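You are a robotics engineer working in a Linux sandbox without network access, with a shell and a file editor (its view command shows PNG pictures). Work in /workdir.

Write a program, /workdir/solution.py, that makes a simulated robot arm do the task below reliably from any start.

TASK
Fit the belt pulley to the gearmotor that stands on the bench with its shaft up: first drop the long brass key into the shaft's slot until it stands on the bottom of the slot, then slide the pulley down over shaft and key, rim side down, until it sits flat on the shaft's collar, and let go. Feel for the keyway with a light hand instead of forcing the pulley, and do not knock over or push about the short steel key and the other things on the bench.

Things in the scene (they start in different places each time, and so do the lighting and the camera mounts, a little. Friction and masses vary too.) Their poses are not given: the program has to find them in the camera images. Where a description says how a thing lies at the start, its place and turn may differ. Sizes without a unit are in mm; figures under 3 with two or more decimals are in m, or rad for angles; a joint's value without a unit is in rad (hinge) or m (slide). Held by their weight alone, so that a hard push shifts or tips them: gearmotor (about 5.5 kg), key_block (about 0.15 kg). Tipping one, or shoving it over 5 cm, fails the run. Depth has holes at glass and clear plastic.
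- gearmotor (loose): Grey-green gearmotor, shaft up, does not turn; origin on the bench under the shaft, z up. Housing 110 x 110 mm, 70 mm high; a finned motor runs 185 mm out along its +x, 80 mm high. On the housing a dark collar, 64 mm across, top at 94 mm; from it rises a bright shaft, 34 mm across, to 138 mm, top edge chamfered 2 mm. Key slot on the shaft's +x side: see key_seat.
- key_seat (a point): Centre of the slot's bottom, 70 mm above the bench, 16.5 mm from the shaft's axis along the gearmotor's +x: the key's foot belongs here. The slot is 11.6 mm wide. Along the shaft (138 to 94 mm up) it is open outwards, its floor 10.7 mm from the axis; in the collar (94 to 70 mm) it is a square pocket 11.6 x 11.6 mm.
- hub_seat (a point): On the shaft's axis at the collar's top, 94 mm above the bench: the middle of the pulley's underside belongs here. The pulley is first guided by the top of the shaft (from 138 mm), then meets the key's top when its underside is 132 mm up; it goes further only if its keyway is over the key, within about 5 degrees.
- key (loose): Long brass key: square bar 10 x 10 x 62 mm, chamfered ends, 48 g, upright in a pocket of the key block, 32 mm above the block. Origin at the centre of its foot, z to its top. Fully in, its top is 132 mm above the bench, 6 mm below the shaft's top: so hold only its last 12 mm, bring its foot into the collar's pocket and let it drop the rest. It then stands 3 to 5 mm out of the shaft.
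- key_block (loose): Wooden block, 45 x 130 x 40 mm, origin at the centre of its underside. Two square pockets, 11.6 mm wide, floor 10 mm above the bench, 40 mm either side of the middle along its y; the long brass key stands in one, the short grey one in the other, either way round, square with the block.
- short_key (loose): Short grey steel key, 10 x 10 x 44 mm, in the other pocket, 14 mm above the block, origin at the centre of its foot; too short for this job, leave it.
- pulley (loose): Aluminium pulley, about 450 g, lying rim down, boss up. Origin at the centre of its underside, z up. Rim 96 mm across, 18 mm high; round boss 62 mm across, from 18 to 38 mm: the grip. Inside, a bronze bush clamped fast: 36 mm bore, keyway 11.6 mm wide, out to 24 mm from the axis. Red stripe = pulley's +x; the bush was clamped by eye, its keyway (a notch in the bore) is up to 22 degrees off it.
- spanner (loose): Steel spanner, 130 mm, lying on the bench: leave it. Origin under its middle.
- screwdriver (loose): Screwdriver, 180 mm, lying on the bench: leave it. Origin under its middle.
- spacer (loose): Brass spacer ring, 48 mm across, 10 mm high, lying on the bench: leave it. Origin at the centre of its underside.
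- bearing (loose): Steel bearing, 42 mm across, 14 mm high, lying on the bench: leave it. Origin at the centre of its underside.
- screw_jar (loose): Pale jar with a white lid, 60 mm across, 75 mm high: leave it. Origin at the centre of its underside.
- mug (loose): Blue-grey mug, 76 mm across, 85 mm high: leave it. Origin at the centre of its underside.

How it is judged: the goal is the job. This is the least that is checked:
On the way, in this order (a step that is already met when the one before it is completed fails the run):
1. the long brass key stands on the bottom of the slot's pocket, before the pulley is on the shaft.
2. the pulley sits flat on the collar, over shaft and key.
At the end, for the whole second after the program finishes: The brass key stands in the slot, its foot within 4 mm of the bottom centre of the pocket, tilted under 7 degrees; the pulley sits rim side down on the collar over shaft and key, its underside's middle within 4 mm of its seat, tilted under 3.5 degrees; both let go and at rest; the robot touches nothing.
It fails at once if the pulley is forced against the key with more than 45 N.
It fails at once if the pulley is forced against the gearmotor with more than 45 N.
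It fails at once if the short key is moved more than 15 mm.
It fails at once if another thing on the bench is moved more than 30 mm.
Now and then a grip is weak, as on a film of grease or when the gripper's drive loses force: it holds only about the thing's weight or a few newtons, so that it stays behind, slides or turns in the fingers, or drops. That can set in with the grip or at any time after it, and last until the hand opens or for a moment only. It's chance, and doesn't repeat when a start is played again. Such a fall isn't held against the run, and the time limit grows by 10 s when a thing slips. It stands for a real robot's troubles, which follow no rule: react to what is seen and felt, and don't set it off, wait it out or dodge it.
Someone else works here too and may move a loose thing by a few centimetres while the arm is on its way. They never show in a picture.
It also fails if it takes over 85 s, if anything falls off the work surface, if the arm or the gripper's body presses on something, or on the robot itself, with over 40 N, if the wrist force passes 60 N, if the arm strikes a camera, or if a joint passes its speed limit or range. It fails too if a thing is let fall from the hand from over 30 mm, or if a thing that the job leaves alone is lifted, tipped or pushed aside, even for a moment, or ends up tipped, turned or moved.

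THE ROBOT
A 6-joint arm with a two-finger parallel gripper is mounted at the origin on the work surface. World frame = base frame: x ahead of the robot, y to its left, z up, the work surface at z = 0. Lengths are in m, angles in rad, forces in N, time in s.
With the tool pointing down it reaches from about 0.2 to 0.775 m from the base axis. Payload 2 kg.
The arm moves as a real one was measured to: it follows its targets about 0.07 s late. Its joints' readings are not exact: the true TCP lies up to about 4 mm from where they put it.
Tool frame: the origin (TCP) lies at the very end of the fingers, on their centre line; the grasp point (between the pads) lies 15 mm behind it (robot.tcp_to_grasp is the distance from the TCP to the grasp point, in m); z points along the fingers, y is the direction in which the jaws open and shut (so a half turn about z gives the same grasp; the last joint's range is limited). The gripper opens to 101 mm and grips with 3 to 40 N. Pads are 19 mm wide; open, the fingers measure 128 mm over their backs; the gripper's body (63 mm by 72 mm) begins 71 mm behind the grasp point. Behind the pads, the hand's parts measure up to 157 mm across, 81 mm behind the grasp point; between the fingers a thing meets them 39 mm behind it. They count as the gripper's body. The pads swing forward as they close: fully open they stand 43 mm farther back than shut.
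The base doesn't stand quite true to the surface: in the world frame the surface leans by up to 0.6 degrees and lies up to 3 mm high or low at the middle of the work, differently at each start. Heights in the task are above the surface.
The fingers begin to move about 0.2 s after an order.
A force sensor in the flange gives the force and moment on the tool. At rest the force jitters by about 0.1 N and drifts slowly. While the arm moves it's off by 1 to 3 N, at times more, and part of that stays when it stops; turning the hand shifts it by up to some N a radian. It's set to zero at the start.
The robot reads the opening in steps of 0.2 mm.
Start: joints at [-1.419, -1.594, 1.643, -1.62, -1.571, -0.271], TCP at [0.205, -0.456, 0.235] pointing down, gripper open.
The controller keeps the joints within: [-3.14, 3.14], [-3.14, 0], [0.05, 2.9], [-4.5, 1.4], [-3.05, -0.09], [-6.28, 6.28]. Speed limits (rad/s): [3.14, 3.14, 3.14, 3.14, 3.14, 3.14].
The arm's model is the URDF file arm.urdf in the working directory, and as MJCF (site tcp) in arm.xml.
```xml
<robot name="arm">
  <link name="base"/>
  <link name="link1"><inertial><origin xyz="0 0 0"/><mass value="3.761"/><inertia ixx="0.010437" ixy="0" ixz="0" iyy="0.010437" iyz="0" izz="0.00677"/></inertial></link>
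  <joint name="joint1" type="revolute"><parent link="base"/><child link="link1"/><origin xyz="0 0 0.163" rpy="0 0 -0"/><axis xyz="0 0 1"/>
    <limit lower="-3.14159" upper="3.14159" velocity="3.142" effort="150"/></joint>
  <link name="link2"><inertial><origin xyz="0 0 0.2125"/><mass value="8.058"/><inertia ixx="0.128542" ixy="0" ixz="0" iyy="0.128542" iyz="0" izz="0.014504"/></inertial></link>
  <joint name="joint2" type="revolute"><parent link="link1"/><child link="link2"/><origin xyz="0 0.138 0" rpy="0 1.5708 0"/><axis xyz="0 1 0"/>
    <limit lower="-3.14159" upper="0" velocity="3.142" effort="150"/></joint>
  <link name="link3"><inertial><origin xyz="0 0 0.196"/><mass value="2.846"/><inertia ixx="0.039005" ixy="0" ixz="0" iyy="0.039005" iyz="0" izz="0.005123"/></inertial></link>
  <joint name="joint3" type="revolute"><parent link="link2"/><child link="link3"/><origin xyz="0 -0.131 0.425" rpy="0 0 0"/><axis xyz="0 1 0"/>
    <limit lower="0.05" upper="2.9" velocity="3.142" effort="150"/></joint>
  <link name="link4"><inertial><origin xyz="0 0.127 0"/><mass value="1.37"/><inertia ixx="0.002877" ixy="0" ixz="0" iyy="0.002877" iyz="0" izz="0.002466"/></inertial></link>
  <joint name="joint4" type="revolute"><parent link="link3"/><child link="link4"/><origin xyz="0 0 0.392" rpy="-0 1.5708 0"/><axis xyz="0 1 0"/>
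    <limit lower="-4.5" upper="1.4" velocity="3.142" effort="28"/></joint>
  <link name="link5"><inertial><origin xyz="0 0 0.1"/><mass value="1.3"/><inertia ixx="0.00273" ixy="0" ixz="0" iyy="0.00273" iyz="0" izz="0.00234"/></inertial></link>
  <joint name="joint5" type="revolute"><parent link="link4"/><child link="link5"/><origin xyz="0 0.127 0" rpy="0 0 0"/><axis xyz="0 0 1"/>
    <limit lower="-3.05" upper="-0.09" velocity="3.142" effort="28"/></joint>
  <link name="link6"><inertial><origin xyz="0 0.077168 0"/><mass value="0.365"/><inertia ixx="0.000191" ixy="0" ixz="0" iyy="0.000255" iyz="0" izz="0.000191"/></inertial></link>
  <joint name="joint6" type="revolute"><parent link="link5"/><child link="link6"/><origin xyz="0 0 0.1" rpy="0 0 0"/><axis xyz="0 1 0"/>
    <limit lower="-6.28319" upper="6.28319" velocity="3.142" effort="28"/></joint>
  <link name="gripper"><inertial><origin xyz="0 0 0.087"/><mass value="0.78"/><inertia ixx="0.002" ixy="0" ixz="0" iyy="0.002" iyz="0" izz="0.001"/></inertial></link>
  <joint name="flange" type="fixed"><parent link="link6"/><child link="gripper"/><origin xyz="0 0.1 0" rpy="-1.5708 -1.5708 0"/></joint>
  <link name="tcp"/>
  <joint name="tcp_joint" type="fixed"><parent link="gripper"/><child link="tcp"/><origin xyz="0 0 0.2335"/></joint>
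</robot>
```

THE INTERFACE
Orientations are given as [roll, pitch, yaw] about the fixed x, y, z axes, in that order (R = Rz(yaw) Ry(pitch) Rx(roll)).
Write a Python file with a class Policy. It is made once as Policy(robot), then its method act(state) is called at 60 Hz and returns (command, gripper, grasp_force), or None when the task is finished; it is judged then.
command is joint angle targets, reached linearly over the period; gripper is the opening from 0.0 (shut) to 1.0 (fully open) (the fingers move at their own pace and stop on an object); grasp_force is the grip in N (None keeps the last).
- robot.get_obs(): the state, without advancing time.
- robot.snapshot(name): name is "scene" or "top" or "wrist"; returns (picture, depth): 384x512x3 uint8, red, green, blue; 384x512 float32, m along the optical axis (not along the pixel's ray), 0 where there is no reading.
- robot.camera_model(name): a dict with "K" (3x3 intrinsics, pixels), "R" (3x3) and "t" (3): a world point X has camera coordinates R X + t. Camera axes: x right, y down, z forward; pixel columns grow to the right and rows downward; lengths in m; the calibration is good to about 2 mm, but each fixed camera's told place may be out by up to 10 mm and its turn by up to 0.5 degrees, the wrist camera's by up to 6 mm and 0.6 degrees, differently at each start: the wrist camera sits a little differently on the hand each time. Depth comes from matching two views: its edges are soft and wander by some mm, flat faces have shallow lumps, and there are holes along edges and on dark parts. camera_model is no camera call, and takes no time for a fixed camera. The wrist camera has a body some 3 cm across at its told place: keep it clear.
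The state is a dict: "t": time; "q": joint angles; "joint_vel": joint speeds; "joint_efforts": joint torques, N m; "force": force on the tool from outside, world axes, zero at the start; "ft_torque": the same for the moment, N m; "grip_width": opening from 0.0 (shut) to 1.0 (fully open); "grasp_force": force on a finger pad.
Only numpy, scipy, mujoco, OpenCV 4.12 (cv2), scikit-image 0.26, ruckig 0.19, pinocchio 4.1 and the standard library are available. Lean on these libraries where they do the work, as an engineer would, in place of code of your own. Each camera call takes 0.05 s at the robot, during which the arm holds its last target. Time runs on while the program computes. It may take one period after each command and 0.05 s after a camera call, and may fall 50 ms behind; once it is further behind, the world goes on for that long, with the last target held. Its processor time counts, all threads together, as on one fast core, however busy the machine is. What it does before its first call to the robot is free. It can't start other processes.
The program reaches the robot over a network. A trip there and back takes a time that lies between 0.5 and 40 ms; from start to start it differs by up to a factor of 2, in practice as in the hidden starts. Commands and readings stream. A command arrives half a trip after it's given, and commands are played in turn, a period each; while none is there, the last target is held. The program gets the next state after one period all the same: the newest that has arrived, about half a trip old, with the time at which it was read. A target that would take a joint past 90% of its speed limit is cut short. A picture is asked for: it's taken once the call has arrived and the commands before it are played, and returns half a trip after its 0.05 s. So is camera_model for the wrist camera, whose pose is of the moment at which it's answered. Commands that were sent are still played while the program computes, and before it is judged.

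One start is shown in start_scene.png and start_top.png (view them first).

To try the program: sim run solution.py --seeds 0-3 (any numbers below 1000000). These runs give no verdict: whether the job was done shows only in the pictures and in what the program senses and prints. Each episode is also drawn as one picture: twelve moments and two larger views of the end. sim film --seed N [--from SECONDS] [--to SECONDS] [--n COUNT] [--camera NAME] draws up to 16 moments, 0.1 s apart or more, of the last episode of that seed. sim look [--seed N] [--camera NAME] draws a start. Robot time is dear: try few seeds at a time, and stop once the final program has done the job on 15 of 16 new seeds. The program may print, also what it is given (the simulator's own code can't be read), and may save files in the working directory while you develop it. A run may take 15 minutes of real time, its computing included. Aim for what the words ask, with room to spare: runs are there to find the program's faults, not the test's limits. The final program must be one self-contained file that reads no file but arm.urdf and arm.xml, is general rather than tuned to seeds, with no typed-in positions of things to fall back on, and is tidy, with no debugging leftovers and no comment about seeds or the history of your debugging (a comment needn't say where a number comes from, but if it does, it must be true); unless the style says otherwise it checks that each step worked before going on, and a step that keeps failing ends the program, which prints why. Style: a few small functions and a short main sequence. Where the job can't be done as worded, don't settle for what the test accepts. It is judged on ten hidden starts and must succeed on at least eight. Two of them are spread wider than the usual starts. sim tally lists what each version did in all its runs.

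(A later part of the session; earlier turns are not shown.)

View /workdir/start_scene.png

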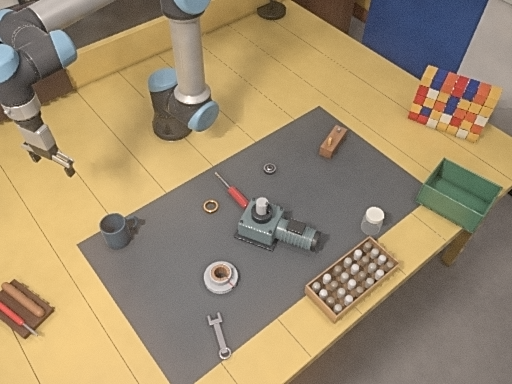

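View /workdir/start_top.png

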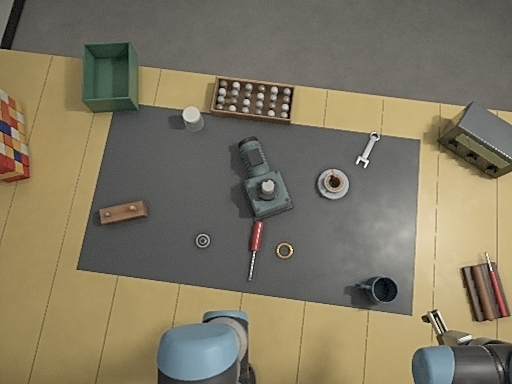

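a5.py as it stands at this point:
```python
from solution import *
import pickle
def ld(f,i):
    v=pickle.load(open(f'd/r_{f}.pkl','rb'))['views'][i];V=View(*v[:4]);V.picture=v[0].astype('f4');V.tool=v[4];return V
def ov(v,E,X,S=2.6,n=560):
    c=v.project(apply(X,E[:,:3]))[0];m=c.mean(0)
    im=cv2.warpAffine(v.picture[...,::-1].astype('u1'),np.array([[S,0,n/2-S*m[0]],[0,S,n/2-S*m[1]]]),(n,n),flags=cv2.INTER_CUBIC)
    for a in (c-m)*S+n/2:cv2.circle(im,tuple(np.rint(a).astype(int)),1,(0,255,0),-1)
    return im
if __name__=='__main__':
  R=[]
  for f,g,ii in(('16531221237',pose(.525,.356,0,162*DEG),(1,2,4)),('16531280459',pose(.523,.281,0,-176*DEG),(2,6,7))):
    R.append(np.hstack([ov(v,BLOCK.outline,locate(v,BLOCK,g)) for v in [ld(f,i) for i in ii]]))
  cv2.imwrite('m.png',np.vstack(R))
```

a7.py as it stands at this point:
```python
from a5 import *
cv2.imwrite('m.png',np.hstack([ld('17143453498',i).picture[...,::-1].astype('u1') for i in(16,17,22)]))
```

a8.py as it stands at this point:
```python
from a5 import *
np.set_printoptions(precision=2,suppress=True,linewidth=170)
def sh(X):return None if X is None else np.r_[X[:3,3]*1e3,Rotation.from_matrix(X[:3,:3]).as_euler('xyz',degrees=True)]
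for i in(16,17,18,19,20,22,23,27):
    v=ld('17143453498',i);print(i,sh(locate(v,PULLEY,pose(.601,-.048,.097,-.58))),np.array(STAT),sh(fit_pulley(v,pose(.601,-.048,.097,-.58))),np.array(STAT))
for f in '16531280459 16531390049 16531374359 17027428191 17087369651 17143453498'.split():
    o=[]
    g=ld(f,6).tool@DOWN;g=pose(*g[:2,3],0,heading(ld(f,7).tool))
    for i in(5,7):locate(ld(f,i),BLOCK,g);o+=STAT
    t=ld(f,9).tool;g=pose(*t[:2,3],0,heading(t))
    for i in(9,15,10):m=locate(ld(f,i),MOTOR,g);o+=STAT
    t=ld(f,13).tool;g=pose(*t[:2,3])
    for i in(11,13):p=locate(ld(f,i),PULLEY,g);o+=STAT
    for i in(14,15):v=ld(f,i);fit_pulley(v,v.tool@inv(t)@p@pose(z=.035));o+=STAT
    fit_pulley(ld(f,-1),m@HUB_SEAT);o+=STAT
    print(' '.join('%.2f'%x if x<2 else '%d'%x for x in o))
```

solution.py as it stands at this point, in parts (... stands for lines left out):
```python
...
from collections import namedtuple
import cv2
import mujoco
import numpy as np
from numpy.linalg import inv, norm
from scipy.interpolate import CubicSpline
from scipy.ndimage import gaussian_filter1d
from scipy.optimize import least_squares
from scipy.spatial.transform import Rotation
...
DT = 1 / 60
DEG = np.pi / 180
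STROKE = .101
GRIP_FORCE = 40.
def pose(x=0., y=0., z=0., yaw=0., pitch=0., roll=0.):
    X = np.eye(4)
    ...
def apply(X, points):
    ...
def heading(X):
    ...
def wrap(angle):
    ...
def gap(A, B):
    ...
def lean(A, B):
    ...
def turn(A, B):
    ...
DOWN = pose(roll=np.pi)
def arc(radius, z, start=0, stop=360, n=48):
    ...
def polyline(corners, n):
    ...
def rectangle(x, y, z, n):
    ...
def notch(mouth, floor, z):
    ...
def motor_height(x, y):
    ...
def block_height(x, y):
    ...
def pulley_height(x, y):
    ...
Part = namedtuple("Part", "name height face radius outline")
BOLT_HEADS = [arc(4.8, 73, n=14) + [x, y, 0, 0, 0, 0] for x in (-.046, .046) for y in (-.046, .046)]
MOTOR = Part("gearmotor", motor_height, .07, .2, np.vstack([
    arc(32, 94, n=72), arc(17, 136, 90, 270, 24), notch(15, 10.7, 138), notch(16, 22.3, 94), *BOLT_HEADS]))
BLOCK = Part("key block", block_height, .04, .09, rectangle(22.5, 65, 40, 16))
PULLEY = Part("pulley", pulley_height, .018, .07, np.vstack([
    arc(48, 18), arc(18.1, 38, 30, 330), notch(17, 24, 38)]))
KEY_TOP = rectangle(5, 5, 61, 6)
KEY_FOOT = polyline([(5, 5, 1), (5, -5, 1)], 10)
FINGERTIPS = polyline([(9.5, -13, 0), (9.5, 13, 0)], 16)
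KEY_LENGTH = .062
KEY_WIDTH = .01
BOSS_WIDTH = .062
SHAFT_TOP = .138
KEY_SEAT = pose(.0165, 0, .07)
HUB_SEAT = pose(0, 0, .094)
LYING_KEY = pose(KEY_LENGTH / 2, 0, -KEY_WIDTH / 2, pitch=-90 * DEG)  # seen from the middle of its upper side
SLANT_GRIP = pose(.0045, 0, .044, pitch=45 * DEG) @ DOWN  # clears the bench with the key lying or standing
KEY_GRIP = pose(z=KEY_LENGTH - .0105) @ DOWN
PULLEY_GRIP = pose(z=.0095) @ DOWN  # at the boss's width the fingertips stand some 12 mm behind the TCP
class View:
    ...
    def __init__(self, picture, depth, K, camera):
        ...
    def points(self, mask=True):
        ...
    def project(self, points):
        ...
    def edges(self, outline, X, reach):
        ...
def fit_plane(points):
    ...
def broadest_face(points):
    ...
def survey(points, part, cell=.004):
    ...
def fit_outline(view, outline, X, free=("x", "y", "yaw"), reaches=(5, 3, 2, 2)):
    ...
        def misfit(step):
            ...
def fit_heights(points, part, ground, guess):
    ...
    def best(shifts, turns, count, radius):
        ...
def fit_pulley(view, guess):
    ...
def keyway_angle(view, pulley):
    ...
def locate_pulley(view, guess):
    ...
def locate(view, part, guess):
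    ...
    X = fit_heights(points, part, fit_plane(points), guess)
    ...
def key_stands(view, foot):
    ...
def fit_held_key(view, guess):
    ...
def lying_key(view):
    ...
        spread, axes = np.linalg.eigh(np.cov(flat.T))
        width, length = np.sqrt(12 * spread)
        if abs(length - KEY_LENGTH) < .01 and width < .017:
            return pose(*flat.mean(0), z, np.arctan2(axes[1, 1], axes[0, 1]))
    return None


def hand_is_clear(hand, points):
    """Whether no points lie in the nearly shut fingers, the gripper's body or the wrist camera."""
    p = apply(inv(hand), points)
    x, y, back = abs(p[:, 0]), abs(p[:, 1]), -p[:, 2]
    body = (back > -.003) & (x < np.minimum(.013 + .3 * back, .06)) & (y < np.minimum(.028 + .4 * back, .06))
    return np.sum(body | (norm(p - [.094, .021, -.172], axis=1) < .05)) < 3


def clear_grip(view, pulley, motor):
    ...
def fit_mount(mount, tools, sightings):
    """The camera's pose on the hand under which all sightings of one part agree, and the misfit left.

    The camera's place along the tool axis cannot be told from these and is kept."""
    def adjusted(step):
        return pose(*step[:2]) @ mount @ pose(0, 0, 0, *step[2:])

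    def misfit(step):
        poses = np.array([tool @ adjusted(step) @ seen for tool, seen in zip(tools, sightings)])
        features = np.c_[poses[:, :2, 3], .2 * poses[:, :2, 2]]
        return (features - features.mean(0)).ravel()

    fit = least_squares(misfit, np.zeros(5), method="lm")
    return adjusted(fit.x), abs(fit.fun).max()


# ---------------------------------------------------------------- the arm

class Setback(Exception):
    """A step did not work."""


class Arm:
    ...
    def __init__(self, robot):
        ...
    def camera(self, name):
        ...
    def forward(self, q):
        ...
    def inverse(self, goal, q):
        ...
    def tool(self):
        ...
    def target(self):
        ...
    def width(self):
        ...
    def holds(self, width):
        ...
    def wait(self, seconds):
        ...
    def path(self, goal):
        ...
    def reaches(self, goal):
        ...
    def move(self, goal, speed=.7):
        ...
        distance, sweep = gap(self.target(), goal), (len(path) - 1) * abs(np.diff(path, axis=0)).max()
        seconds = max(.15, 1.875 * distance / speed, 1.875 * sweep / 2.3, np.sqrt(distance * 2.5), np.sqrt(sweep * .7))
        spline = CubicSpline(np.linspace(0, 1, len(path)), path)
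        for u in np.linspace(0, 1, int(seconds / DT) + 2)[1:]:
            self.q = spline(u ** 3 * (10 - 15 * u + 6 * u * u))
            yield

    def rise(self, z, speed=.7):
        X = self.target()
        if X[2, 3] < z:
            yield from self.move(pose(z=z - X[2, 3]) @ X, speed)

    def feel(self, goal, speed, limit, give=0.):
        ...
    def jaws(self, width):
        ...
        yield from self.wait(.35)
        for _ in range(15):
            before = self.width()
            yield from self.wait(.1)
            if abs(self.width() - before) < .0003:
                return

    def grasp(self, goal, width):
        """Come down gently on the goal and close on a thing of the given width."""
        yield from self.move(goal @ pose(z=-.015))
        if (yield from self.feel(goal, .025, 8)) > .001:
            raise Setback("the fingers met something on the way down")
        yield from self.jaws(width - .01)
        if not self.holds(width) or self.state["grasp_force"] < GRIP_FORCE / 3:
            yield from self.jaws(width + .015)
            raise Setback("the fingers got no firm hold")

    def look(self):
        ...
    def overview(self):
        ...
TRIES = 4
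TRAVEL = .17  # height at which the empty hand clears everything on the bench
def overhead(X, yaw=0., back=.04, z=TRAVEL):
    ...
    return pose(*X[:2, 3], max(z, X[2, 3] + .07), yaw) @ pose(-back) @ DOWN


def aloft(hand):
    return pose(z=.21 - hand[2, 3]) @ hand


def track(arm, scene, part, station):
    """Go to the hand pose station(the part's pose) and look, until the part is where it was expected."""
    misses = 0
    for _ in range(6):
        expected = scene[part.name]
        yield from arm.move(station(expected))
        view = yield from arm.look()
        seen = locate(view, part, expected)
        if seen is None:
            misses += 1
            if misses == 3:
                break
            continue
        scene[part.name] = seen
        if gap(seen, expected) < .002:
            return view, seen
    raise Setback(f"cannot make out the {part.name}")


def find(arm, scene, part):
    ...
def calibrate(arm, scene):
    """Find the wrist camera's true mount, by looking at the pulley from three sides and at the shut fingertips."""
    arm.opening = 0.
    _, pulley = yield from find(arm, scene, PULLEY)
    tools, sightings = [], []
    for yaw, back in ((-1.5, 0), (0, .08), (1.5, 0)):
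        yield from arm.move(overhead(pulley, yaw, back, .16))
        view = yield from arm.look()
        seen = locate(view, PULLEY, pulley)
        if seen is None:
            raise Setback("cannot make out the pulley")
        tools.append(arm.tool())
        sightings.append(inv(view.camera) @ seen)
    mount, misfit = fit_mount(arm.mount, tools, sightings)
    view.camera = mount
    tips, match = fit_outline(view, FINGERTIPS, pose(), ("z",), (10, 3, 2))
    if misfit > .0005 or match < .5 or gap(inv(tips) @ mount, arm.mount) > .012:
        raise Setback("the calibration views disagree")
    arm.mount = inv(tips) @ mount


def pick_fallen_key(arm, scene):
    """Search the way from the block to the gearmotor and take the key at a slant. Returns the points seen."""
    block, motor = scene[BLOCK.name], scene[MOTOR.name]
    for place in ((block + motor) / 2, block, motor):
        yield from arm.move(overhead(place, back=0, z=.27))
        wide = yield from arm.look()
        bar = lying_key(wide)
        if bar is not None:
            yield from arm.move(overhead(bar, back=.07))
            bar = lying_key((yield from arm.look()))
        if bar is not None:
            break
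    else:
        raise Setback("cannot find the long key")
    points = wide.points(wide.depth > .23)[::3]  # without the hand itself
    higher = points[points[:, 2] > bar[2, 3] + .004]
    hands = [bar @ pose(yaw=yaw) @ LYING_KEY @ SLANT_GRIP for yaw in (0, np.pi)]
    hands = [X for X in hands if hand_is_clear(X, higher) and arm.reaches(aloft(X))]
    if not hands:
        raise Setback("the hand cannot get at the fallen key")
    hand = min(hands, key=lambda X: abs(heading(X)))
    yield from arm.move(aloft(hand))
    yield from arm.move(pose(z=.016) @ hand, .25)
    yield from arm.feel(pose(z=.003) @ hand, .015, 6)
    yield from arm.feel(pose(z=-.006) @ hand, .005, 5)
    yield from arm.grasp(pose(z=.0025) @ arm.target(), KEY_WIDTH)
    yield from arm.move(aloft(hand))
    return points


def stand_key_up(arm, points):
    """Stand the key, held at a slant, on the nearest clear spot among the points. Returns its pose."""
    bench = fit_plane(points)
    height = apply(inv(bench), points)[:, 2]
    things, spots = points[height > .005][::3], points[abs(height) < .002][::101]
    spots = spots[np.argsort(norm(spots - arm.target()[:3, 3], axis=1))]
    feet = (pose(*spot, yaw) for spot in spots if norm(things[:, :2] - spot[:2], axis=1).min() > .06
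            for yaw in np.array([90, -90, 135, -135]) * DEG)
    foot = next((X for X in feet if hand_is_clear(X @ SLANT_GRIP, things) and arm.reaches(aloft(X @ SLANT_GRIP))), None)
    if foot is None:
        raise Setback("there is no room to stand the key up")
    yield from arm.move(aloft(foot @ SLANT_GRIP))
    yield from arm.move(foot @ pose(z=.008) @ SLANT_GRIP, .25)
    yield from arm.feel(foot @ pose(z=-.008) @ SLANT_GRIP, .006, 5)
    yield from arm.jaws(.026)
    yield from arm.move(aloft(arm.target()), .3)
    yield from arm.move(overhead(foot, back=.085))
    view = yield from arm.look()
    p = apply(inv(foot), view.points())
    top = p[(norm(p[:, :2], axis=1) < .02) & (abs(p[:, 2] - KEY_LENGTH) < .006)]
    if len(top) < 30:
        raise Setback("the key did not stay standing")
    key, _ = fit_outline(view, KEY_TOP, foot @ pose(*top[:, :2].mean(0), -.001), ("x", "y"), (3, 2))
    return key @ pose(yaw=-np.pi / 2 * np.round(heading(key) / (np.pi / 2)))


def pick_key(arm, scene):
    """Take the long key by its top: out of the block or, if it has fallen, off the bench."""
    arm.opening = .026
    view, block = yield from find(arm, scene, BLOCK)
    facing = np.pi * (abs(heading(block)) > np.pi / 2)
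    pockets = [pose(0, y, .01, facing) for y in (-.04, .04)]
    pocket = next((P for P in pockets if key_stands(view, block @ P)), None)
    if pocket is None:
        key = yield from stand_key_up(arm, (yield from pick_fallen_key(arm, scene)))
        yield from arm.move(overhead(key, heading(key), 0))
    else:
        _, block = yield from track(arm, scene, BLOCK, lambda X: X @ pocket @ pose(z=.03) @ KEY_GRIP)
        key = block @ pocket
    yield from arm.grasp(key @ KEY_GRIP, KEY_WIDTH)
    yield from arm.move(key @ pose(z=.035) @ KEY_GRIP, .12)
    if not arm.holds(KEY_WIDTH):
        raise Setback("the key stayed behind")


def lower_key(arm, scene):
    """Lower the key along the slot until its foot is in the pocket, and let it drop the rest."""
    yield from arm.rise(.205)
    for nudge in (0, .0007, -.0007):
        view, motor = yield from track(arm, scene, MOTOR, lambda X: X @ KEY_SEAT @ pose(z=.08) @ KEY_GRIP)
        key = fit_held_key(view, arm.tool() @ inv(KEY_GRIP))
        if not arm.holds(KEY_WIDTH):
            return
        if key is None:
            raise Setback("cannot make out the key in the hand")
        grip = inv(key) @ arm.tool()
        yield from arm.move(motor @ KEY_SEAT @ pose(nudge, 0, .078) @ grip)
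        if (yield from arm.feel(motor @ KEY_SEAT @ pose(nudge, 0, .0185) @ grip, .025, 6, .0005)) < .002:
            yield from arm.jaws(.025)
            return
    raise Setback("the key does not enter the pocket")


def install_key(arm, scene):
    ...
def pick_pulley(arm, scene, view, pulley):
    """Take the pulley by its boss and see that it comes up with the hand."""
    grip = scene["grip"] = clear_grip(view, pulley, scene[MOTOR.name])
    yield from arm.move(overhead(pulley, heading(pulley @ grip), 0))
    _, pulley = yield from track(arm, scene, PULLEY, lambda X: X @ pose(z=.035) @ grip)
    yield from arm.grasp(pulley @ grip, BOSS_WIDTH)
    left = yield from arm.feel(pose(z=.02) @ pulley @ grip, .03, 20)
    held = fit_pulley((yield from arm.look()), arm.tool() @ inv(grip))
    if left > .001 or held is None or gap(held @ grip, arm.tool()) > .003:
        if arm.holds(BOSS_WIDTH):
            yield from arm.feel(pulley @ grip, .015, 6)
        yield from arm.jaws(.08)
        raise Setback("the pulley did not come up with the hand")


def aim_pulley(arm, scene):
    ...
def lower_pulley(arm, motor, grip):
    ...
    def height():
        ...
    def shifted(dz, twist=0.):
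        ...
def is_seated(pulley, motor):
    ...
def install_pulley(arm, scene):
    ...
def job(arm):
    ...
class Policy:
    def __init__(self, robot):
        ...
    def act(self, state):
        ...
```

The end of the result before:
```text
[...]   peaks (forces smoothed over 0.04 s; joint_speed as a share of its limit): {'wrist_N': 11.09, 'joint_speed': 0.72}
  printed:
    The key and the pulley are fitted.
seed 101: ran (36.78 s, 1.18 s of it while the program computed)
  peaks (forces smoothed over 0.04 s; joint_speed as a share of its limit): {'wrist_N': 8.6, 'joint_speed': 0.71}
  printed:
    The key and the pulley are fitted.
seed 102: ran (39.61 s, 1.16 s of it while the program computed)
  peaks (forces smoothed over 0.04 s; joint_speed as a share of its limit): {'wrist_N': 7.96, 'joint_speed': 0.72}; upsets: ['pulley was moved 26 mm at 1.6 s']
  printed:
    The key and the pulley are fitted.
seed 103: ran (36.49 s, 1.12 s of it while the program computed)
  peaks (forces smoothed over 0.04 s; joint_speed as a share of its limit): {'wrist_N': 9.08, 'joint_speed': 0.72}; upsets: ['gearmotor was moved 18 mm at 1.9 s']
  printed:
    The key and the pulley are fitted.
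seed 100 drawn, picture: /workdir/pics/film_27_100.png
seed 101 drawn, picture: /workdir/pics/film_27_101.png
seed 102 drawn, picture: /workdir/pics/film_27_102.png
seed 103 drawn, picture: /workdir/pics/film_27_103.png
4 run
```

```bash
cd /workdir; python - <<'E'
s=open('solution.py').read()
def rep(a,b):
    global s
    assert a in s,a;s=s.replace(a,b)
rep("def hand_is_clear(hand, points)","def hand_is_clear(hand, mount, points)")
rep("norm(p - [.094, .021, -.172], axis=1)","norm(p - mount[:3, 3], axis=1)")
rep("hand_is_clear(X, higher)","hand_is_clear(X, arm.mount, higher)")
rep("    foot = next((X for X in feet if hand_is_clear(X @ SLANT_GRIP, things) and arm.reaches(aloft(X @ SLANT_GRIP))), None)",
"    foot = next((X for X in feet if hand_is_clear(X @ SLANT_GRIP, arm.mount, things)\n                 and arm.reaches(aloft(X @ SLANT_GRIP))), None)")
rep("def rise(self, z, speed=.7)","def rise(self, z)");rep("@ X, speed)","@ X)")
rep("def track(arm, scene, part, station):\n    \"\"\"Go to the hand pose station(the part's pose) and look, until the part is where it was expected.\"\"\"",
"def track(arm, scene, part, station):\n    \"\"\"Go to the hand pose station(the part's pose) and look, until the part is where the scene has it.\"\"\"")
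open('solution.py','w').write(s)
E
(cat solution.py hooks.py; cat <<'E'
_lp=lower_pulley;_n=[]
def lower_pulley(arm,motor,grip):
    if not _n:
        _n.append(1);yield from arm.move(arm.target()@pose(yaw=15*DEG));arm.opening=.066;yield from arm.wait(.3);arm.opening=.052
        yield from arm.wait(.3);return
    yield from _lp(arm,motor,grip)
E
) > dev.py; sim run dev.py --seeds 12| grep -v "key block"
(cat solution.py hooks.py inj_key.py; echo "WID,ZZ,DELAY=.01,.2,.15") > dev.py; sim run dev.py --seeds 8 | grep -v " v[0-9]"
```

```text
seed 12: ran (48.08 s, 1.53 s of it while the program computed)
  peaks (forces smoothed over 0.04 s; joint_speed as a share of its limit): {'wrist_N': 8.55, 'joint_speed': 0.73}
  printed:
    d/r_17594368381.pkl
    1.7 v0 pulley [ 471.72 -422.25    7.69    0.41    0.17 -105.82] 0.95
    2.3 v1 pulley [ 471.63 -422.14    7.67    0.43    0.18 -105.59] 0.91
    3.8 v2 pulley [ 472.25 -426.35    7.82    0.83    0.01 -104.94] 0.90
    5.5 v3 pulley [ 471.52 -423.26    7.43    0.43    0.15 -105.13] 0.92
    7.0 v4 pulley [ 467.27 -422.29    7.87    0.22   -0.16 -104.95] 1.00
    12.3 feel left 0.0 peak [1.34 1.17 1.77] end [ 0.64 -0.45  0.79] w 25.9
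    15.5 v8 gearmotor [600.82 -48.2    2.72   0.06  -0.52 -34.16] 0.68
    16.0 v9 gearmotor [600.92 -48.22   2.75   0.05  -0.52 -33.9 ] 0.65
    18.8 feel left 0.0 peak [1.63 1.09 1.41] end [-0.21  0.91  1.05] w 7.5
    20.1 v10 gearmotor [600.98 -48.36   2.52   0.07  -0.53 -33.65] 0.75
    21.7 v11 pulley [ 469.64 -424.51    3.72    0.46   -0.1  -104.61] 0.92
    22.2 v12 pulley [ 469.68 -424.53    3.89    0.45   -0.11 -104.45] 0.92
    23.7 v13 pulley [ 469.83 -424.8     3.79    0.45   -0.01 -104.79] 0.96
    24.9 feel left 0.0 peak [1.56 1.08 2.79] end [1.03 0.01 1.63] w 80.1
    26.3 feel left 0.0 peak [ 2.15  1.4  10.94] end [  1.19  -0.06 -10.3 ] w 60.3
    28.5 v15 gearmotor None 0.00
    29.2 v16 gearmotor [601.07 -48.37   2.46   0.02  -0.58 -33.34] 0.77
    31.9 v17 pulley [600.93 -48.24 128.42   7.71 -17.46 -50.63] 0.88
    31.9 s, install_pulley: the pulley does not sit flat on the collar
    33.0 v18 pulley [601.   -48.38 128.42   7.59 -17.57 -50.28] 0.93
    34.9 v19 pulley [601.52 -48.   127.85   8.51 -17.76 -49.83] 0.80
    36.1 feel left 0.0 peak [0.8  1.72 2.67] end [0.08 0.96 1.51] w 80.1
    37.6 feel left 0.0 peak [4.32 2.11 9.1 ] end [ 1.03 -1.53 -9.  ] w 60.3
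    38.8 v21 gearmotor None 0.00
    39.5 v22 gearmotor [600.85 -48.2    2.71   0.    -0.52 -34.03] 0.83
    42.5 feel left 0.0 peak [1.25 3.46 1.8 ] end [-0.31 -2.11  1.28] w 60.3
    44.0 feel left 0.0 peak [1.84 0.95 1.61] end [ 1.    0.03 -1.15] w 60.3
    45.5 feel left 3.6 peak [1.66 1.24 9.69] end [-0.98  0.98  8.29] w 60.3
    The key and the pulley are fitted.
seed 12 drawn, picture: /workdir/pics/film_28_12.png
1 run
seed 8: ran (27.03 s, 0.96 s of it while the program computed)
  peaks (forces smoothed over 0.04 s; joint_speed as a share of its limit): {'wrist_N': 4.1, 'joint_speed': 0.71}; upsets: ['gearmotor was moved 16 mm at 8.6 s']
  printed:
    d/r_17675110260.pkl
    12.2 feel left 0.0 peak [1.25 0.88 2.28] end [0.22 0.84 1.9 ] w 25.9
    inject 13.9917
    16.2 s, install_key: the key does not stand on the bottom of the slot
    19.5 s, install_key: the hand cannot get at the fallen key
    22.6 s, install_key: the hand cannot get at the fallen key
    25.6 s, install_key: the hand cannot get at the fallen key
    Giving up: install_key failed 4 times.
seed 8 drawn, picture: /workdir/pics/film_29_8.png
1 run
```

```bash
cd /workdir; cat > a7.py <<'E'
from a5 import *
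f='17675110260';w,c=ld(f,12),ld(f,13);bar=lying_key(c);print(bar[:3,3]*1e3,heading(bar)/DEG)
P=w.points(w.depth>.23)[::3];H=P[P[:,2]>bar[2,3]+.004];m=inv(w.tool)@w.camera
for y in(0,np.pi):
    X=bar@pose(yaw=y)@LYING_KEY@SLANT_GRIP;p=apply(inv(X),H);x,y,back=abs(p[:,0]),abs(p[:,1]),-p[:,2]
    b=(back > -.003) & (x < np.minimum(.013 + .3 * back, .06)) & (y < np.minimum(.028 + .4 * back, .06))|(norm(p-m[:3,3],axis=1)<.05)
    print(b.sum(),H[b][:8].round(3))
cv2.imwrite('m.png',np.hstack([w.picture,c.picture])[...,::-1].astype('u1'))
E
python a7.py
```

View /workdir/m.png

```text
[547.47117386  82.39535412  10.51326916] 87.41830198757418
3612 [[ 0.602 -0.004  0.049]
 [ 0.603 -0.006  0.053]
 [ 0.603 -0.009  0.054]
 [ 0.603 -0.01   0.059]
 [ 0.601 -0.003  0.043]
 [ 0.601 -0.004  0.05 ]
 [ 0.602 -0.007  0.052]
 [ 0.602 -0.008  0.057]]
7 [[0.504 0.136 0.181]
 [0.524 0.135 0.222]
 [0.528 0.126 0.232]
 [0.528 0.171 0.236]
 [0.5   0.204 0.193]
 [0.511 0.123 0.212]
 [0.495 0.207 0.188]]
```

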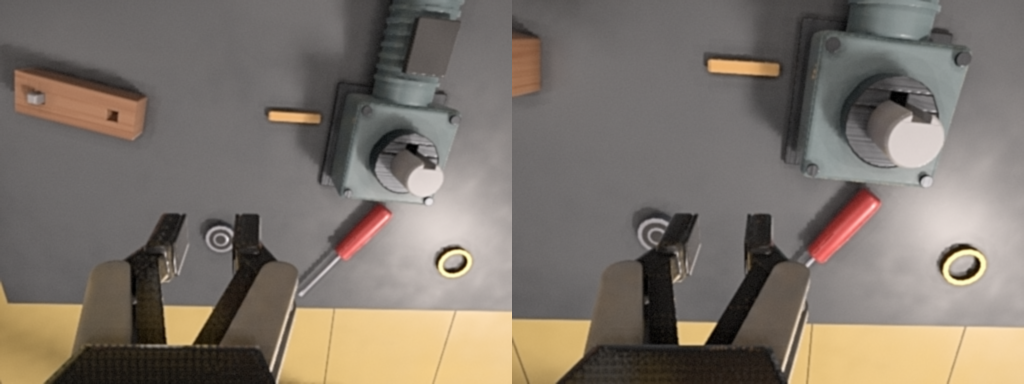

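```bash
cd /workdir; python - <<'E'
s=open('solution.py').read()
a="    points = wide.points(wide.depth > .23)[::3]  # without the hand itself\n"
assert a in s
s=s.replace(a,"    own_hand = cv2.dilate(cv2.inRange(wide.depth, .01, .23), np.ones((15, 15)))\n    points = wide.points(own_hand == 0)[::3]\n")
open('solution.py','w').write(s)
E
(cat solution.py hooks.py inj_key.py; echo "WID,ZZ,DELAY=.01,.2,.15") > dev.py; sim run dev.py --seeds 8 | grep -v " v[0-9]"; sim run solution.py --seeds 200-207
```

```text
seed 8: ran (64.11 s, 1.23 s of it while the program computed)
  peaks (forces smoothed over 0.04 s; joint_speed as a share of its limit): {'wrist_N': 8.24, 'joint_speed': 0.71}; upsets: ['gearmotor was moved 16 mm at 8.6 s']
  printed:
    d/r_17819479098.pkl
    12.2 feel left 0.0 peak [0.87 1.06 2.34] end [0.4  0.18 1.47] w 25.9
    inject 13.966700000000001
    16.1 s, install_key: the key does not stand on the bottom of the slot
    24.1 feel left 0.0 peak [0.98 1.95 0.64] end [ 0.98 -1.46 -0.59] w 25.9
    26.0 feel left 2.6 peak [3.4  1.5  7.41] end [-2.1   0.62  4.21] w 26.1
    27.0 feel left 0.0 peak [1.58 1.08 1.71] end [-1.44 -0.34 -0.52] w 25.9
    35.1 feel left 10.0 peak [0.62 1.32 6.33] end [-0.4   0.66  5.67] w 6.8
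    39.9 feel left 0.0 peak [0.82 1.76 2.46] end [ 0.1  -0.13  1.1 ] w 25.9
    45.2 feel left 0.0 peak [1.5  1.7  1.53] end [-0.6  -0.05  0.08] w 7.2
    51.3 feel left 0.0 peak [0.75 1.37 2.18] end [0.05 0.08 2.17] w 80.1
    52.8 feel left 0.0 peak [ 1.11  1.23 11.7 ] end [  0.63   1.23 -10.86] w 60.3
    58.4 feel left 0.0 peak [0.89 0.81 2.61] end [-0.28  0.55  2.18] w 60.3
    60.0 feel left 0.0 peak [1.76 1.04 1.01] end [ 0.62 -0.22  0.33] w 60.3
    61.4 feel left 3.8 peak [2.28 0.72 9.69] end [-1.39  0.4   7.74] w 60.3
    The key and the pulley are fitted.
seed 8 drawn, picture: /workdir/pics/film_30_8.png
1 run
seed 200: ran (36.08 s, 1.13 s of it while the program computed)
  peaks (forces smoothed over 0.04 s; joint_speed as a share of its limit): {'wrist_N': 8.63, 'joint_speed': 0.71}
  printed:
    The key and the pulley are fitted.
seed 201: ran (40.63 s, 1.15 s of it while the program computed)
  peaks (forces smoothed over 0.04 s; joint_speed as a share of its limit): {'wrist_N': 7.52, 'joint_speed': 0.72}
  printed:
    13.7 s, install_key: the key stayed behind
    The key and the pulley are fitted.
seed 202: ran (36.75 s, 1.07 s of it while the program computed)
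  peaks (forces smoothed over 0.04 s; joint_speed as a share of its limit): {'wrist_N': 8.7, 'joint_speed': 0.71}
  printed:
    The key and the pulley are fitted.
seed 203: ran (36.58 s, 1.15 s of it while the program computed)
  peaks (forces smoothed over 0.04 s; joint_speed as a share of its limit): {'wrist_N': 10.05, 'joint_speed': 0.72}; upsets: ['gearmotor was moved 23 mm at 8.6 s']
  printed:
    The key and the pulley are fitted.
seed 204: ran (38.43 s, 1.15 s of it while the program computed)
  peaks (forces smoothed over 0.04 s; joint_speed as a share of its limit): {'wrist_N': 10.46, 'joint_speed': 0.72}
  printed:
    The key and the pulley are fitted.
seed 205: ran (27.84 s, 1.67 s of it while the program computed)
  peaks (forces smoothed over 0.04 s; joint_speed as a share of its limit): {'wrist_N': 2.57, 'joint_speed': 0.72}
  printed:
    7.0 s, calibrate: the calibration views disagree
    13.5 s, calibrate: the calibration views disagree
    19.9 s, calibrate: the calibration views disagree
    26.4 s, calibrate: the calibration views disagree
    Giving up: calibrate failed 4 times.
seed 206: ran (34.19 s, 0.94 s of it while the program computed)
  peaks (forces smoothed over 0.04 s; joint_speed as a share of its limit): {'wrist_N': 4.06, 'joint_speed': 0.72}; upsets: ['gearmotor was moved 22 mm at 16.4 s']
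  printed:
    20.3 s, install_key: the key does not stand on the bottom of the slot
    24.5 s, install_key: cannot find the long key
    28.7 s, install_key: cannot find the long key
    32.8 s, install_key: cannot find the long key
    Giving up: install_key failed 4 times.
seed 207: ran (39.25 s, 1.2 s of it while the program computed)
  peaks (forces smoothed over 0.04 s; joint_speed as a share of its limit): {'wrist_N': 7.92, 'joint_speed': 0.72}; upsets: ['gearmotor was moved 16 mm at 8.1 s']
  printed:
    The key and the pulley are fitted.
seed 200 drawn, picture: /workdir/pics/film_38_200.png
seed 201 drawn, picture: /workdir/pics/film_38_201.png
seed 202 drawn, picture: /workdir/pics/film_38_202.png
seed 203 drawn, picture: /workdir/pics/film_38_203.png
seed 204 drawn, picture: /workdir/pics/film_38_204.png
seed 205 drawn, picture: /workdir/pics/film_38_205.png
seed 206 drawn, picture: /workdir/pics/film_38_206.png
seed 207 drawn, picture: /workdir/pics/film_38_207.png
8 run
```

```bash
cd /workdir; sim film --seed 206 --from 15.6 --to 20.2 --n 12 --camera wrist
(cat solution.py hooks.py; cat <<'E'
TRIES=1
_fm=fit_mount
def fit_mount(m,*a):
    r=_fm(m,*a);print('mount',(r[0]-m)[:3,3]*1e3,r[1]*1e3);LOG['feel'].append(r[0]);return r
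_f2=fit_outline
def fit_outline(v,o,*a,**k):
    r=_f2(v,o,*a,**k)
    if o is FINGERTIPS:print('tips',sh(r[0]),r[1])
    return r
E
) > dev.py; sim run dev.py --seeds 205
```

```text
picture: /workdir/pics/part_0_206.png
seed 205: ran (8.48 s, 1.01 s of it while the program computed)
  peaks (forces smoothed over 0.04 s; joint_speed as a share of its limit): {'wrist_N': 2.57, 'joint_speed': 0.72}
  printed:
    d/r_18040881266.pkl
    1.8 v0 pulley [ 462.67 -394.37    2.06   -0.28    0.03   84.44] 0.91
    2.3 v1 pulley [ 462.71 -394.37    2.17   -0.3     0.04   85.82] 0.91
    3.9 v2 pulley [ 461.97 -401.93    2.29   -0.15   -0.06   85.56] 0.92
    5.5 v3 pulley [ 462.45 -395.55    1.85   -0.27    0.05   85.64] 0.80
    7.0 v4 pulley [ 455.07 -392.81    2.17   -0.46   -0.17   85.81] 0.87
    mount [-3.94  2.82  0.  ] 0.15695007434840536
    tips [0.   0.   7.45 0.   0.   0.  ] 0.1875
    7.0 s, calibrate: the calibration views disagree
    Giving up: calibrate failed 1 times.
seed 205 drawn, picture: /workdir/pics/film_39_205.png
1 run
```

View /workdir/pics/part_0_206.png

```bash
cd /workdir; cat > a7.py <<'E'
from a5 import *
f='18040881266';m=pickle.load(open(f'd/r_{f}.pkl','rb'))['feel'][0];R=[]
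for i in(2,3,4):
    v=ld(f,i);v.camera=m;X,ma=fit_outline(v,FINGERTIPS,pose(),('z',),(10,3,2));print(X[2,3],ma);R.append(ov(v,FINGERTIPS,X,5,500))
cv2.imwrite('m.png',np.hstack(R))
E
python a7.py
```

View /workdir/m.png

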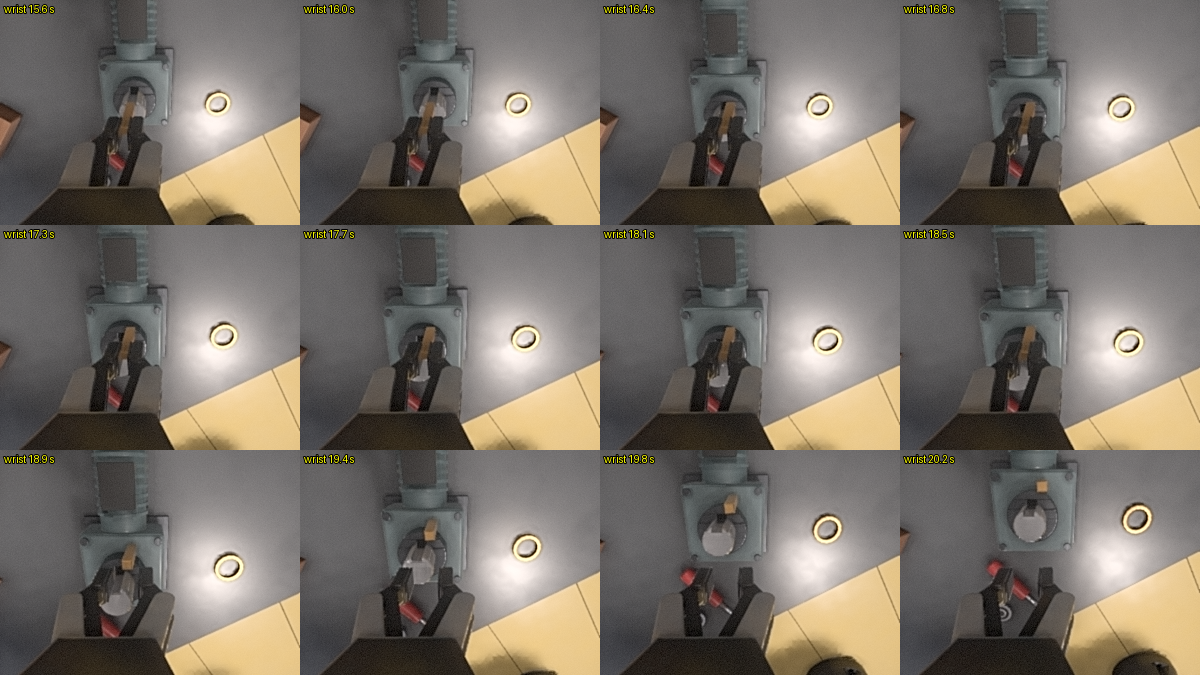

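```text
-0.0024875936077053064 1.0
-0.002318485459010487 0.8125
0.007343054848677124 0.25
```

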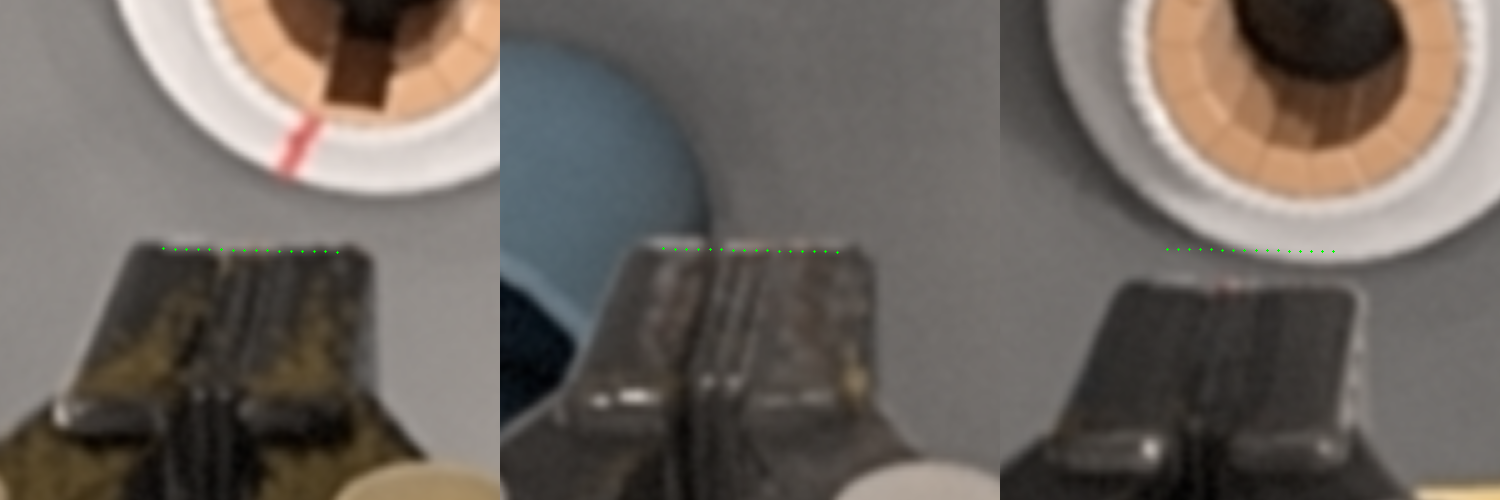

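```bash
cd /workdir; python - <<'E'
s=open('solution.py').read()
def cut(a,b,new):
    global s
    i=s.index(a);j=s.index(b,i) if b else len(s);s=s[:i]+new+s[j:]
def rep(a,b):
    global s
    assert a in s,a;s=s.replace(a,b)
cut("    tools, sightings = [], []","def pick_fallen_key",'''    views, tools, sightings = [], [], []
    for yaw, back in ((-1.5, .025), (0, .085), (1.5, .025)):
        yield from arm.move(overhead(pulley, yaw, back, .16))
        view = yield from arm.look()
        seen = locate(view, PULLEY, pulley)
        if seen is None:
            raise Setback("cannot make out the pulley")
        views.append(view)
        tools.append(arm.tool())
        sightings.append(inv(view.camera) @ seen)
    mount, misfit = fit_mount(arm.mount, tools, sightings)
    if misfit > .0006 or gap(mount, arm.mount) > .01:
        raise Setback("the views of the pulley disagree")
    arm.mount = pose(z=-fingertip_offset(views, mount)) @ mount


''')
rep('''    return adjusted(fit.x), abs(fit.fun).max()
''','''    return adjusted(fit.x), abs(fit.fun).max()


def fingertip_offset(views, mount):
    """How far beyond the TCP the shut fingertips seem to end, with the camera at this mount."""
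    fits = [fit_outline(View(view.picture, view.depth, view.K, mount), FINGERTIPS, pose(), ("z",), (10, 3, 2))[0]
            for view in views]
    return np.median([X[2, 3] for X in fits])
''')
cut("    def grasp(self","        if not self.holds(width) or",'''    def reach_down(self, goal):
        """Bring the open fingers gently around a thing."""
        yield from self.move(goal @ pose(z=-.018))
        if (yield from self.feel(goal, .02, 8)) > .001:
            raise Setback("the fingers met something on the way down")

    def grasp(self, width):
        yield from self.jaws(width - .01)
''')
rep("def find(",'''def stays_put(arm, part, expected):
    """Look once more whether a part is where it was: someone may move it at the last moment."""
    for _ in range(2):
        seen = locate((yield from arm.look()), part, expected)
        if seen is not None and gap(seen, expected) < .003:
            return True
    return False


def find(''')
rep("    yield from arm.grasp(pose(z=.0025) @ arm.target(), KEY_WIDTH)\n","    yield from arm.move(pose(z=.0025) @ arm.target())\n    yield from arm.grasp(KEY_WIDTH)\n")
rep("        yield from arm.move(overhead(key, heading(key), 0))\n","        yield from arm.move(overhead(key, heading(key), 0))\n        yield from arm.reach_down(key @ KEY_GRIP)\n")
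rep("    yield from arm.grasp(key @ KEY_GRIP, KEY_WIDTH)\n",'''        yield from arm.reach_down(key @ KEY_GRIP)
        if not (yield from stays_put(arm, BLOCK, block)):
            raise Setback("the key block has moved")
    yield from arm.grasp(KEY_WIDTH)
''')
rep("    yield from arm.grasp(pulley @ grip, BOSS_WIDTH)\n",'''    yield from arm.reach_down(pulley @ grip)
    if not (yield from stays_put(arm, PULLEY, pulley)):
        raise Setback("the pulley has moved")
    yield from arm.grasp(BOSS_WIDTH)
''')
rep('''    yield from arm.rise(.205)
    for nudge in (0, .0007, -.0007):
''','''    for nudge in (0, .0007, -.0007):
        yield from arm.rise(.205)
''')
cut("        yield from arm.move(motor @ KEY_SEAT @ pose(nudge, 0, .078)",'    raise Setback("the key does not enter','''        seat = motor @ KEY_SEAT @ pose(nudge)
        yield from arm.move(seat @ pose(z=.078) @ grip)
        for z, speed in ((.064, .012), (.029, .025), (.0185, .01)):  # slowly past the shaft's top and the collar's
            if (yield from arm.feel(seat @ pose(z=z) @ grip, speed, 6, .0005)) > .002:
                entered = False
                break
        else:
            entered = True
        if not (yield from stays_put(arm, MOTOR, motor)):
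            raise Setback("the gearmotor has moved")
        if entered:
            yield from arm.jaws(.025)
            return
''')
rep('''            if (yield from arm.feel(seat @ pose(z=z) @ grip, speed, 6, .0005)) > .002:
                entered = False
                break
        else:
            entered = True
''','''            blocked = (yield from arm.feel(seat @ pose(z=z) @ grip, speed, 6, .0005)) > .002
            if blocked:
                break
''')
rep("        if entered:","        if not blocked:")
open('solution.py','w').write(s)
E
cat > a8.py <<'E'
from a5 import *
np.set_printoptions(precision=2,suppress=True,linewidth=170)
for f in '16203188668 16203172399'.split():
    t=ld(f,7).tool;m=locate(ld(f,7),MOTOR,pose(*t[:2,3],0,heading(t)))
    for d in((0,0),(.02,0),(0,.02),(-.015,-.015)):
        X=locate(ld(f,8),MOTOR,pose(*d)@m);print(None if X is None else gap(X,m)*1e3)
f='18040881266';print(fingertip_offset([ld(f,i) for i in(2,3,4)],pickle.load(open(f'd/r_{f}.pkl','rb'))['feel'][0]))
E
python a8.py; cat solution.py hooks.py > dev.py; sim run dev.py --seeds 205-206
```

```text
0.2500553247632673
0.23393333106946052
0.2500553247632673
0.22972559651914143
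0.15312756659295762
0.1670005177810036
0.14629642510055113
0.15046709267166833
-0.002262859373189616
seed 205: ran (40.43 s, 1.39 s of it while the program computed)
  peaks (forces smoothed over 0.04 s; joint_speed as a share of its limit): {'wrist_N': 8.73, 'joint_speed': 0.72}; upsets: ['gearmotor was moved 21 mm at 8.8 s']
  printed:
    d/r_18407900048.pkl
    1.8 v0 pulley [ 462.67 -394.37    2.06   -0.28    0.03   84.44] 0.91
    2.3 v1 pulley [ 462.71 -394.32    2.14   -0.27    0.04   85.98] 0.92
    3.9 v2 pulley [ 461.58 -401.81    1.96   -0.15   -0.08   85.4 ] 0.93
    5.7 v3 pulley [ 462.53 -395.53    1.72   -0.29    0.05   85.75] 0.76
    7.1 v4 pulley [ 455.52 -392.89    2.28   -0.46   -0.14   86.59] 0.89
    10.2 v5 key block [ 463.02  285.01    0.6    -0.12    0.29 -179.15] 1.00
    10.7 v6 key block [ 463.08  285.01    0.61   -0.13    0.28 -179.14] 1.00
    11.4 v7 key block [ 463.21  285.11    0.71   -0.13    0.21 -179.2 ] 0.98
    12.8 feel left 0.0 peak [1.32 1.17 2.11] end [0.32 0.71 1.83] w 25.9
    13.0 v8 key block [ 463.28  285.06    0.82   -0.15    0.17 -179.08] 1.00
    15.7 v9 gearmotor [504.3   46.69   0.4    0.06  -0.27   8.35] 0.79
    16.2 v10 gearmotor [504.21  46.78   0.49   0.07  -0.27   8.61] 0.72
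    17.8 feel left 0.0 peak [1.17 1.12 1.37] end [ 1.08  0.15 -0.37] w 7.5
    19.3 feel left 0.0 peak [1.1  1.24 1.69] end [-0.15  0.23  0.17] w 7.5
    20.5 feel left 0.0 peak [1.51 0.89 1.67] end [ 0.83 -0.31  1.3 ] w 7.5
    20.7 v11 gearmotor [504.52  46.86   0.35   0.07  -0.23   8.45] 0.75
    22.1 v12 gearmotor [504.46  46.69   0.18   0.05  -0.3    8.49] 0.71
    23.7 v13 pulley [ 458.23 -397.79    0.21   -0.21   -0.14   86.85] 0.93
    24.3 v14 pulley [ 458.22 -397.71    0.19   -0.2    -0.15   86.1 ] 0.89
    25.9 v15 pulley [ 458.31 -397.89    0.1    -0.26   -0.16   86.53] 0.90
    27.3 feel left 0.0 peak [0.78 1.73 2.1 ] end [-0.2   0.04  1.82] w 80.1
    27.5 v16 pulley [ 458.46 -397.87    0.17   -0.3    -0.16   86.54] 0.90
    29.2 feel left 0.0 peak [ 1.31  1.47 12.26] end [ -0.01   0.03 -12.26] w 60.3
    32.1 v18 gearmotor [504.73  46.68   0.35   0.07  -0.32   8.48] 0.60
    34.8 feel left 0.0 peak [0.86 0.94 3.1 ] end [-0.07 -0.29  2.66] w 60.3
    36.4 feel left 0.0 peak [1.01 1.07 1.2 ] end [-0.19 -0.27 -0.48] w 60.3
    37.8 feel left 4.0 peak [2.54 1.37 9.91] end [-0.55  0.37  6.77] w 60.3
    The key and the pulley are fitted.
seed 206: ran (46.22 s, 1.28 s of it while the program computed)
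  peaks (forces smoothed over 0.04 s; joint_speed as a share of its limit): {'wrist_N': 8.31, 'joint_speed': 0.72}; upsets: ['gearmotor was moved 22 mm at 17.4 s']
  printed:
    d/r_18407846658.pkl
    2.2 v0 pulley [ 640.89 -252.75   -3.4    -0.49    0.03   96.69] 1.00
    2.8 v1 pulley [ 640.85 -252.76   -3.5    -0.48    0.01   96.86] 1.00
    4.4 v2 pulley [ 641.7  -255.51   -3.38   -0.52    0.11   96.78] 0.96
    6.0 v3 pulley [ 641.11 -253.08   -3.53   -0.51    0.02   96.27] 1.00
    7.5 v4 pulley [ 638.22 -253.34   -3.24   -0.35    0.07   96.62] 0.99
    10.1 v5 key block [ 553.86  273.5    -2.12    0.19    0.42 -157.79] 0.87
    10.5 v6 key block [ 553.87  273.54   -2.12    0.2     0.43 -157.9 ] 0.91
    11.3 v7 key block [ 554.68  273.56   -1.63    0.18    0.37 -158.12] 0.86
    12.6 feel left 0.0 peak [1.06 1.19 2.28] end [-0.15 -0.39  1.12] w 25.9
    12.8 v8 key block [ 554.44  273.17   -1.43    0.17    0.37 -158.18] 0.96
    15.7 v9 gearmotor [485.6  -26.97  -2.77   0.25  -0.46 -32.69] 0.71
    16.1 v10 gearmotor [485.56 -26.83  -2.84   0.25  -0.46 -32.33] 0.70
    17.7 feel left 0.0 peak [1.59 1.77 1.37] end [1.15 0.28 0.37] w 7.5
    19.3 feel left 0.0 peak [1.19 1.67 1.17] end [-0.11  0.27 -0.17] w 7.5
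    20.5 feel left 0.0 peak [0.87 1.93 4.15] end [ 0.52 -1.23  0.02] w 7.5
    20.7 v11 gearmotor [477.41  -5.66  -2.78   0.23  -0.44 -32.19] 0.66
    20.9 v12 gearmotor [477.58  -5.61  -2.69   0.23  -0.44 -32.11] 0.69
    20.9 s, install_key: the gearmotor has moved
    21.8 v13 gearmotor [477.46  -5.99  -2.9    0.24  -0.45 -31.77] 0.77
    22.3 v14 gearmotor [477.4   -6.    -2.92   0.24  -0.45 -32.45] 0.76
    23.9 feel left 0.0 peak [1.49 1.76 0.9 ] end [-0.85  1.38 -0.32] w 7.5
    25.4 feel left 0.0 peak [0.88 1.02 1.38] end [-0.15 -0.57 -0.02] w 7.5
    26.6 feel left 0.0 peak [1.16 0.82 0.68] end [0.33 0.45 0.38] w 7.5
    26.8 v15 gearmotor [477.54  -5.59  -2.68   0.23  -0.43 -32.28] 0.69
    28.2 v16 gearmotor [477.93  -6.28  -2.98   0.24  -0.44 -32.18] 0.64
    29.6 v17 pulley [ 639.72 -254.66   -0.54   -0.46    0.11   96.85] 1.00
    30.1 v18 pulley [ 639.74 -254.61   -0.57   -0.5     0.13   97.05] 1.00
    32.0 v19 pulley [ 640.08 -254.92    0.18   -0.45    0.18   97.04] 0.95
    33.5 feel left 0.0 peak [0.93 1.06 1.68] end [0.47 0.99 0.48] w 80.1
    33.7 v20 pulley [ 640.15 -254.84    0.41   -0.47    0.17   96.87] 0.89
    35.3 feel left 0.0 peak [ 1.74  1.59 11.32] end [ -0.75   1.   -10.34] w 60.3
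    38.5 v22 gearmotor [478.27  -6.14  -2.87   0.22  -0.47 -32.2 ] 0.61
    41.2 feel left 0.0 peak [1.12 0.93 3.53] end [ 0.43 -0.21  2.63] w 60.3
    42.8 feel left 0.0 peak [1.14 0.91 1.09] end [-0.21 -0.32 -0.14] w 60.3
    43.6 feel left 6.8 peak [1.77 1.11 8.78] end [-1.47  0.66  8.39] w 60.6
    The key and the pulley are fitted.
seed 205 drawn, picture: /workdir/pics/film_41_205.png
seed 206 drawn, picture: /workdir/pics/film_41_206.png
2 run
```

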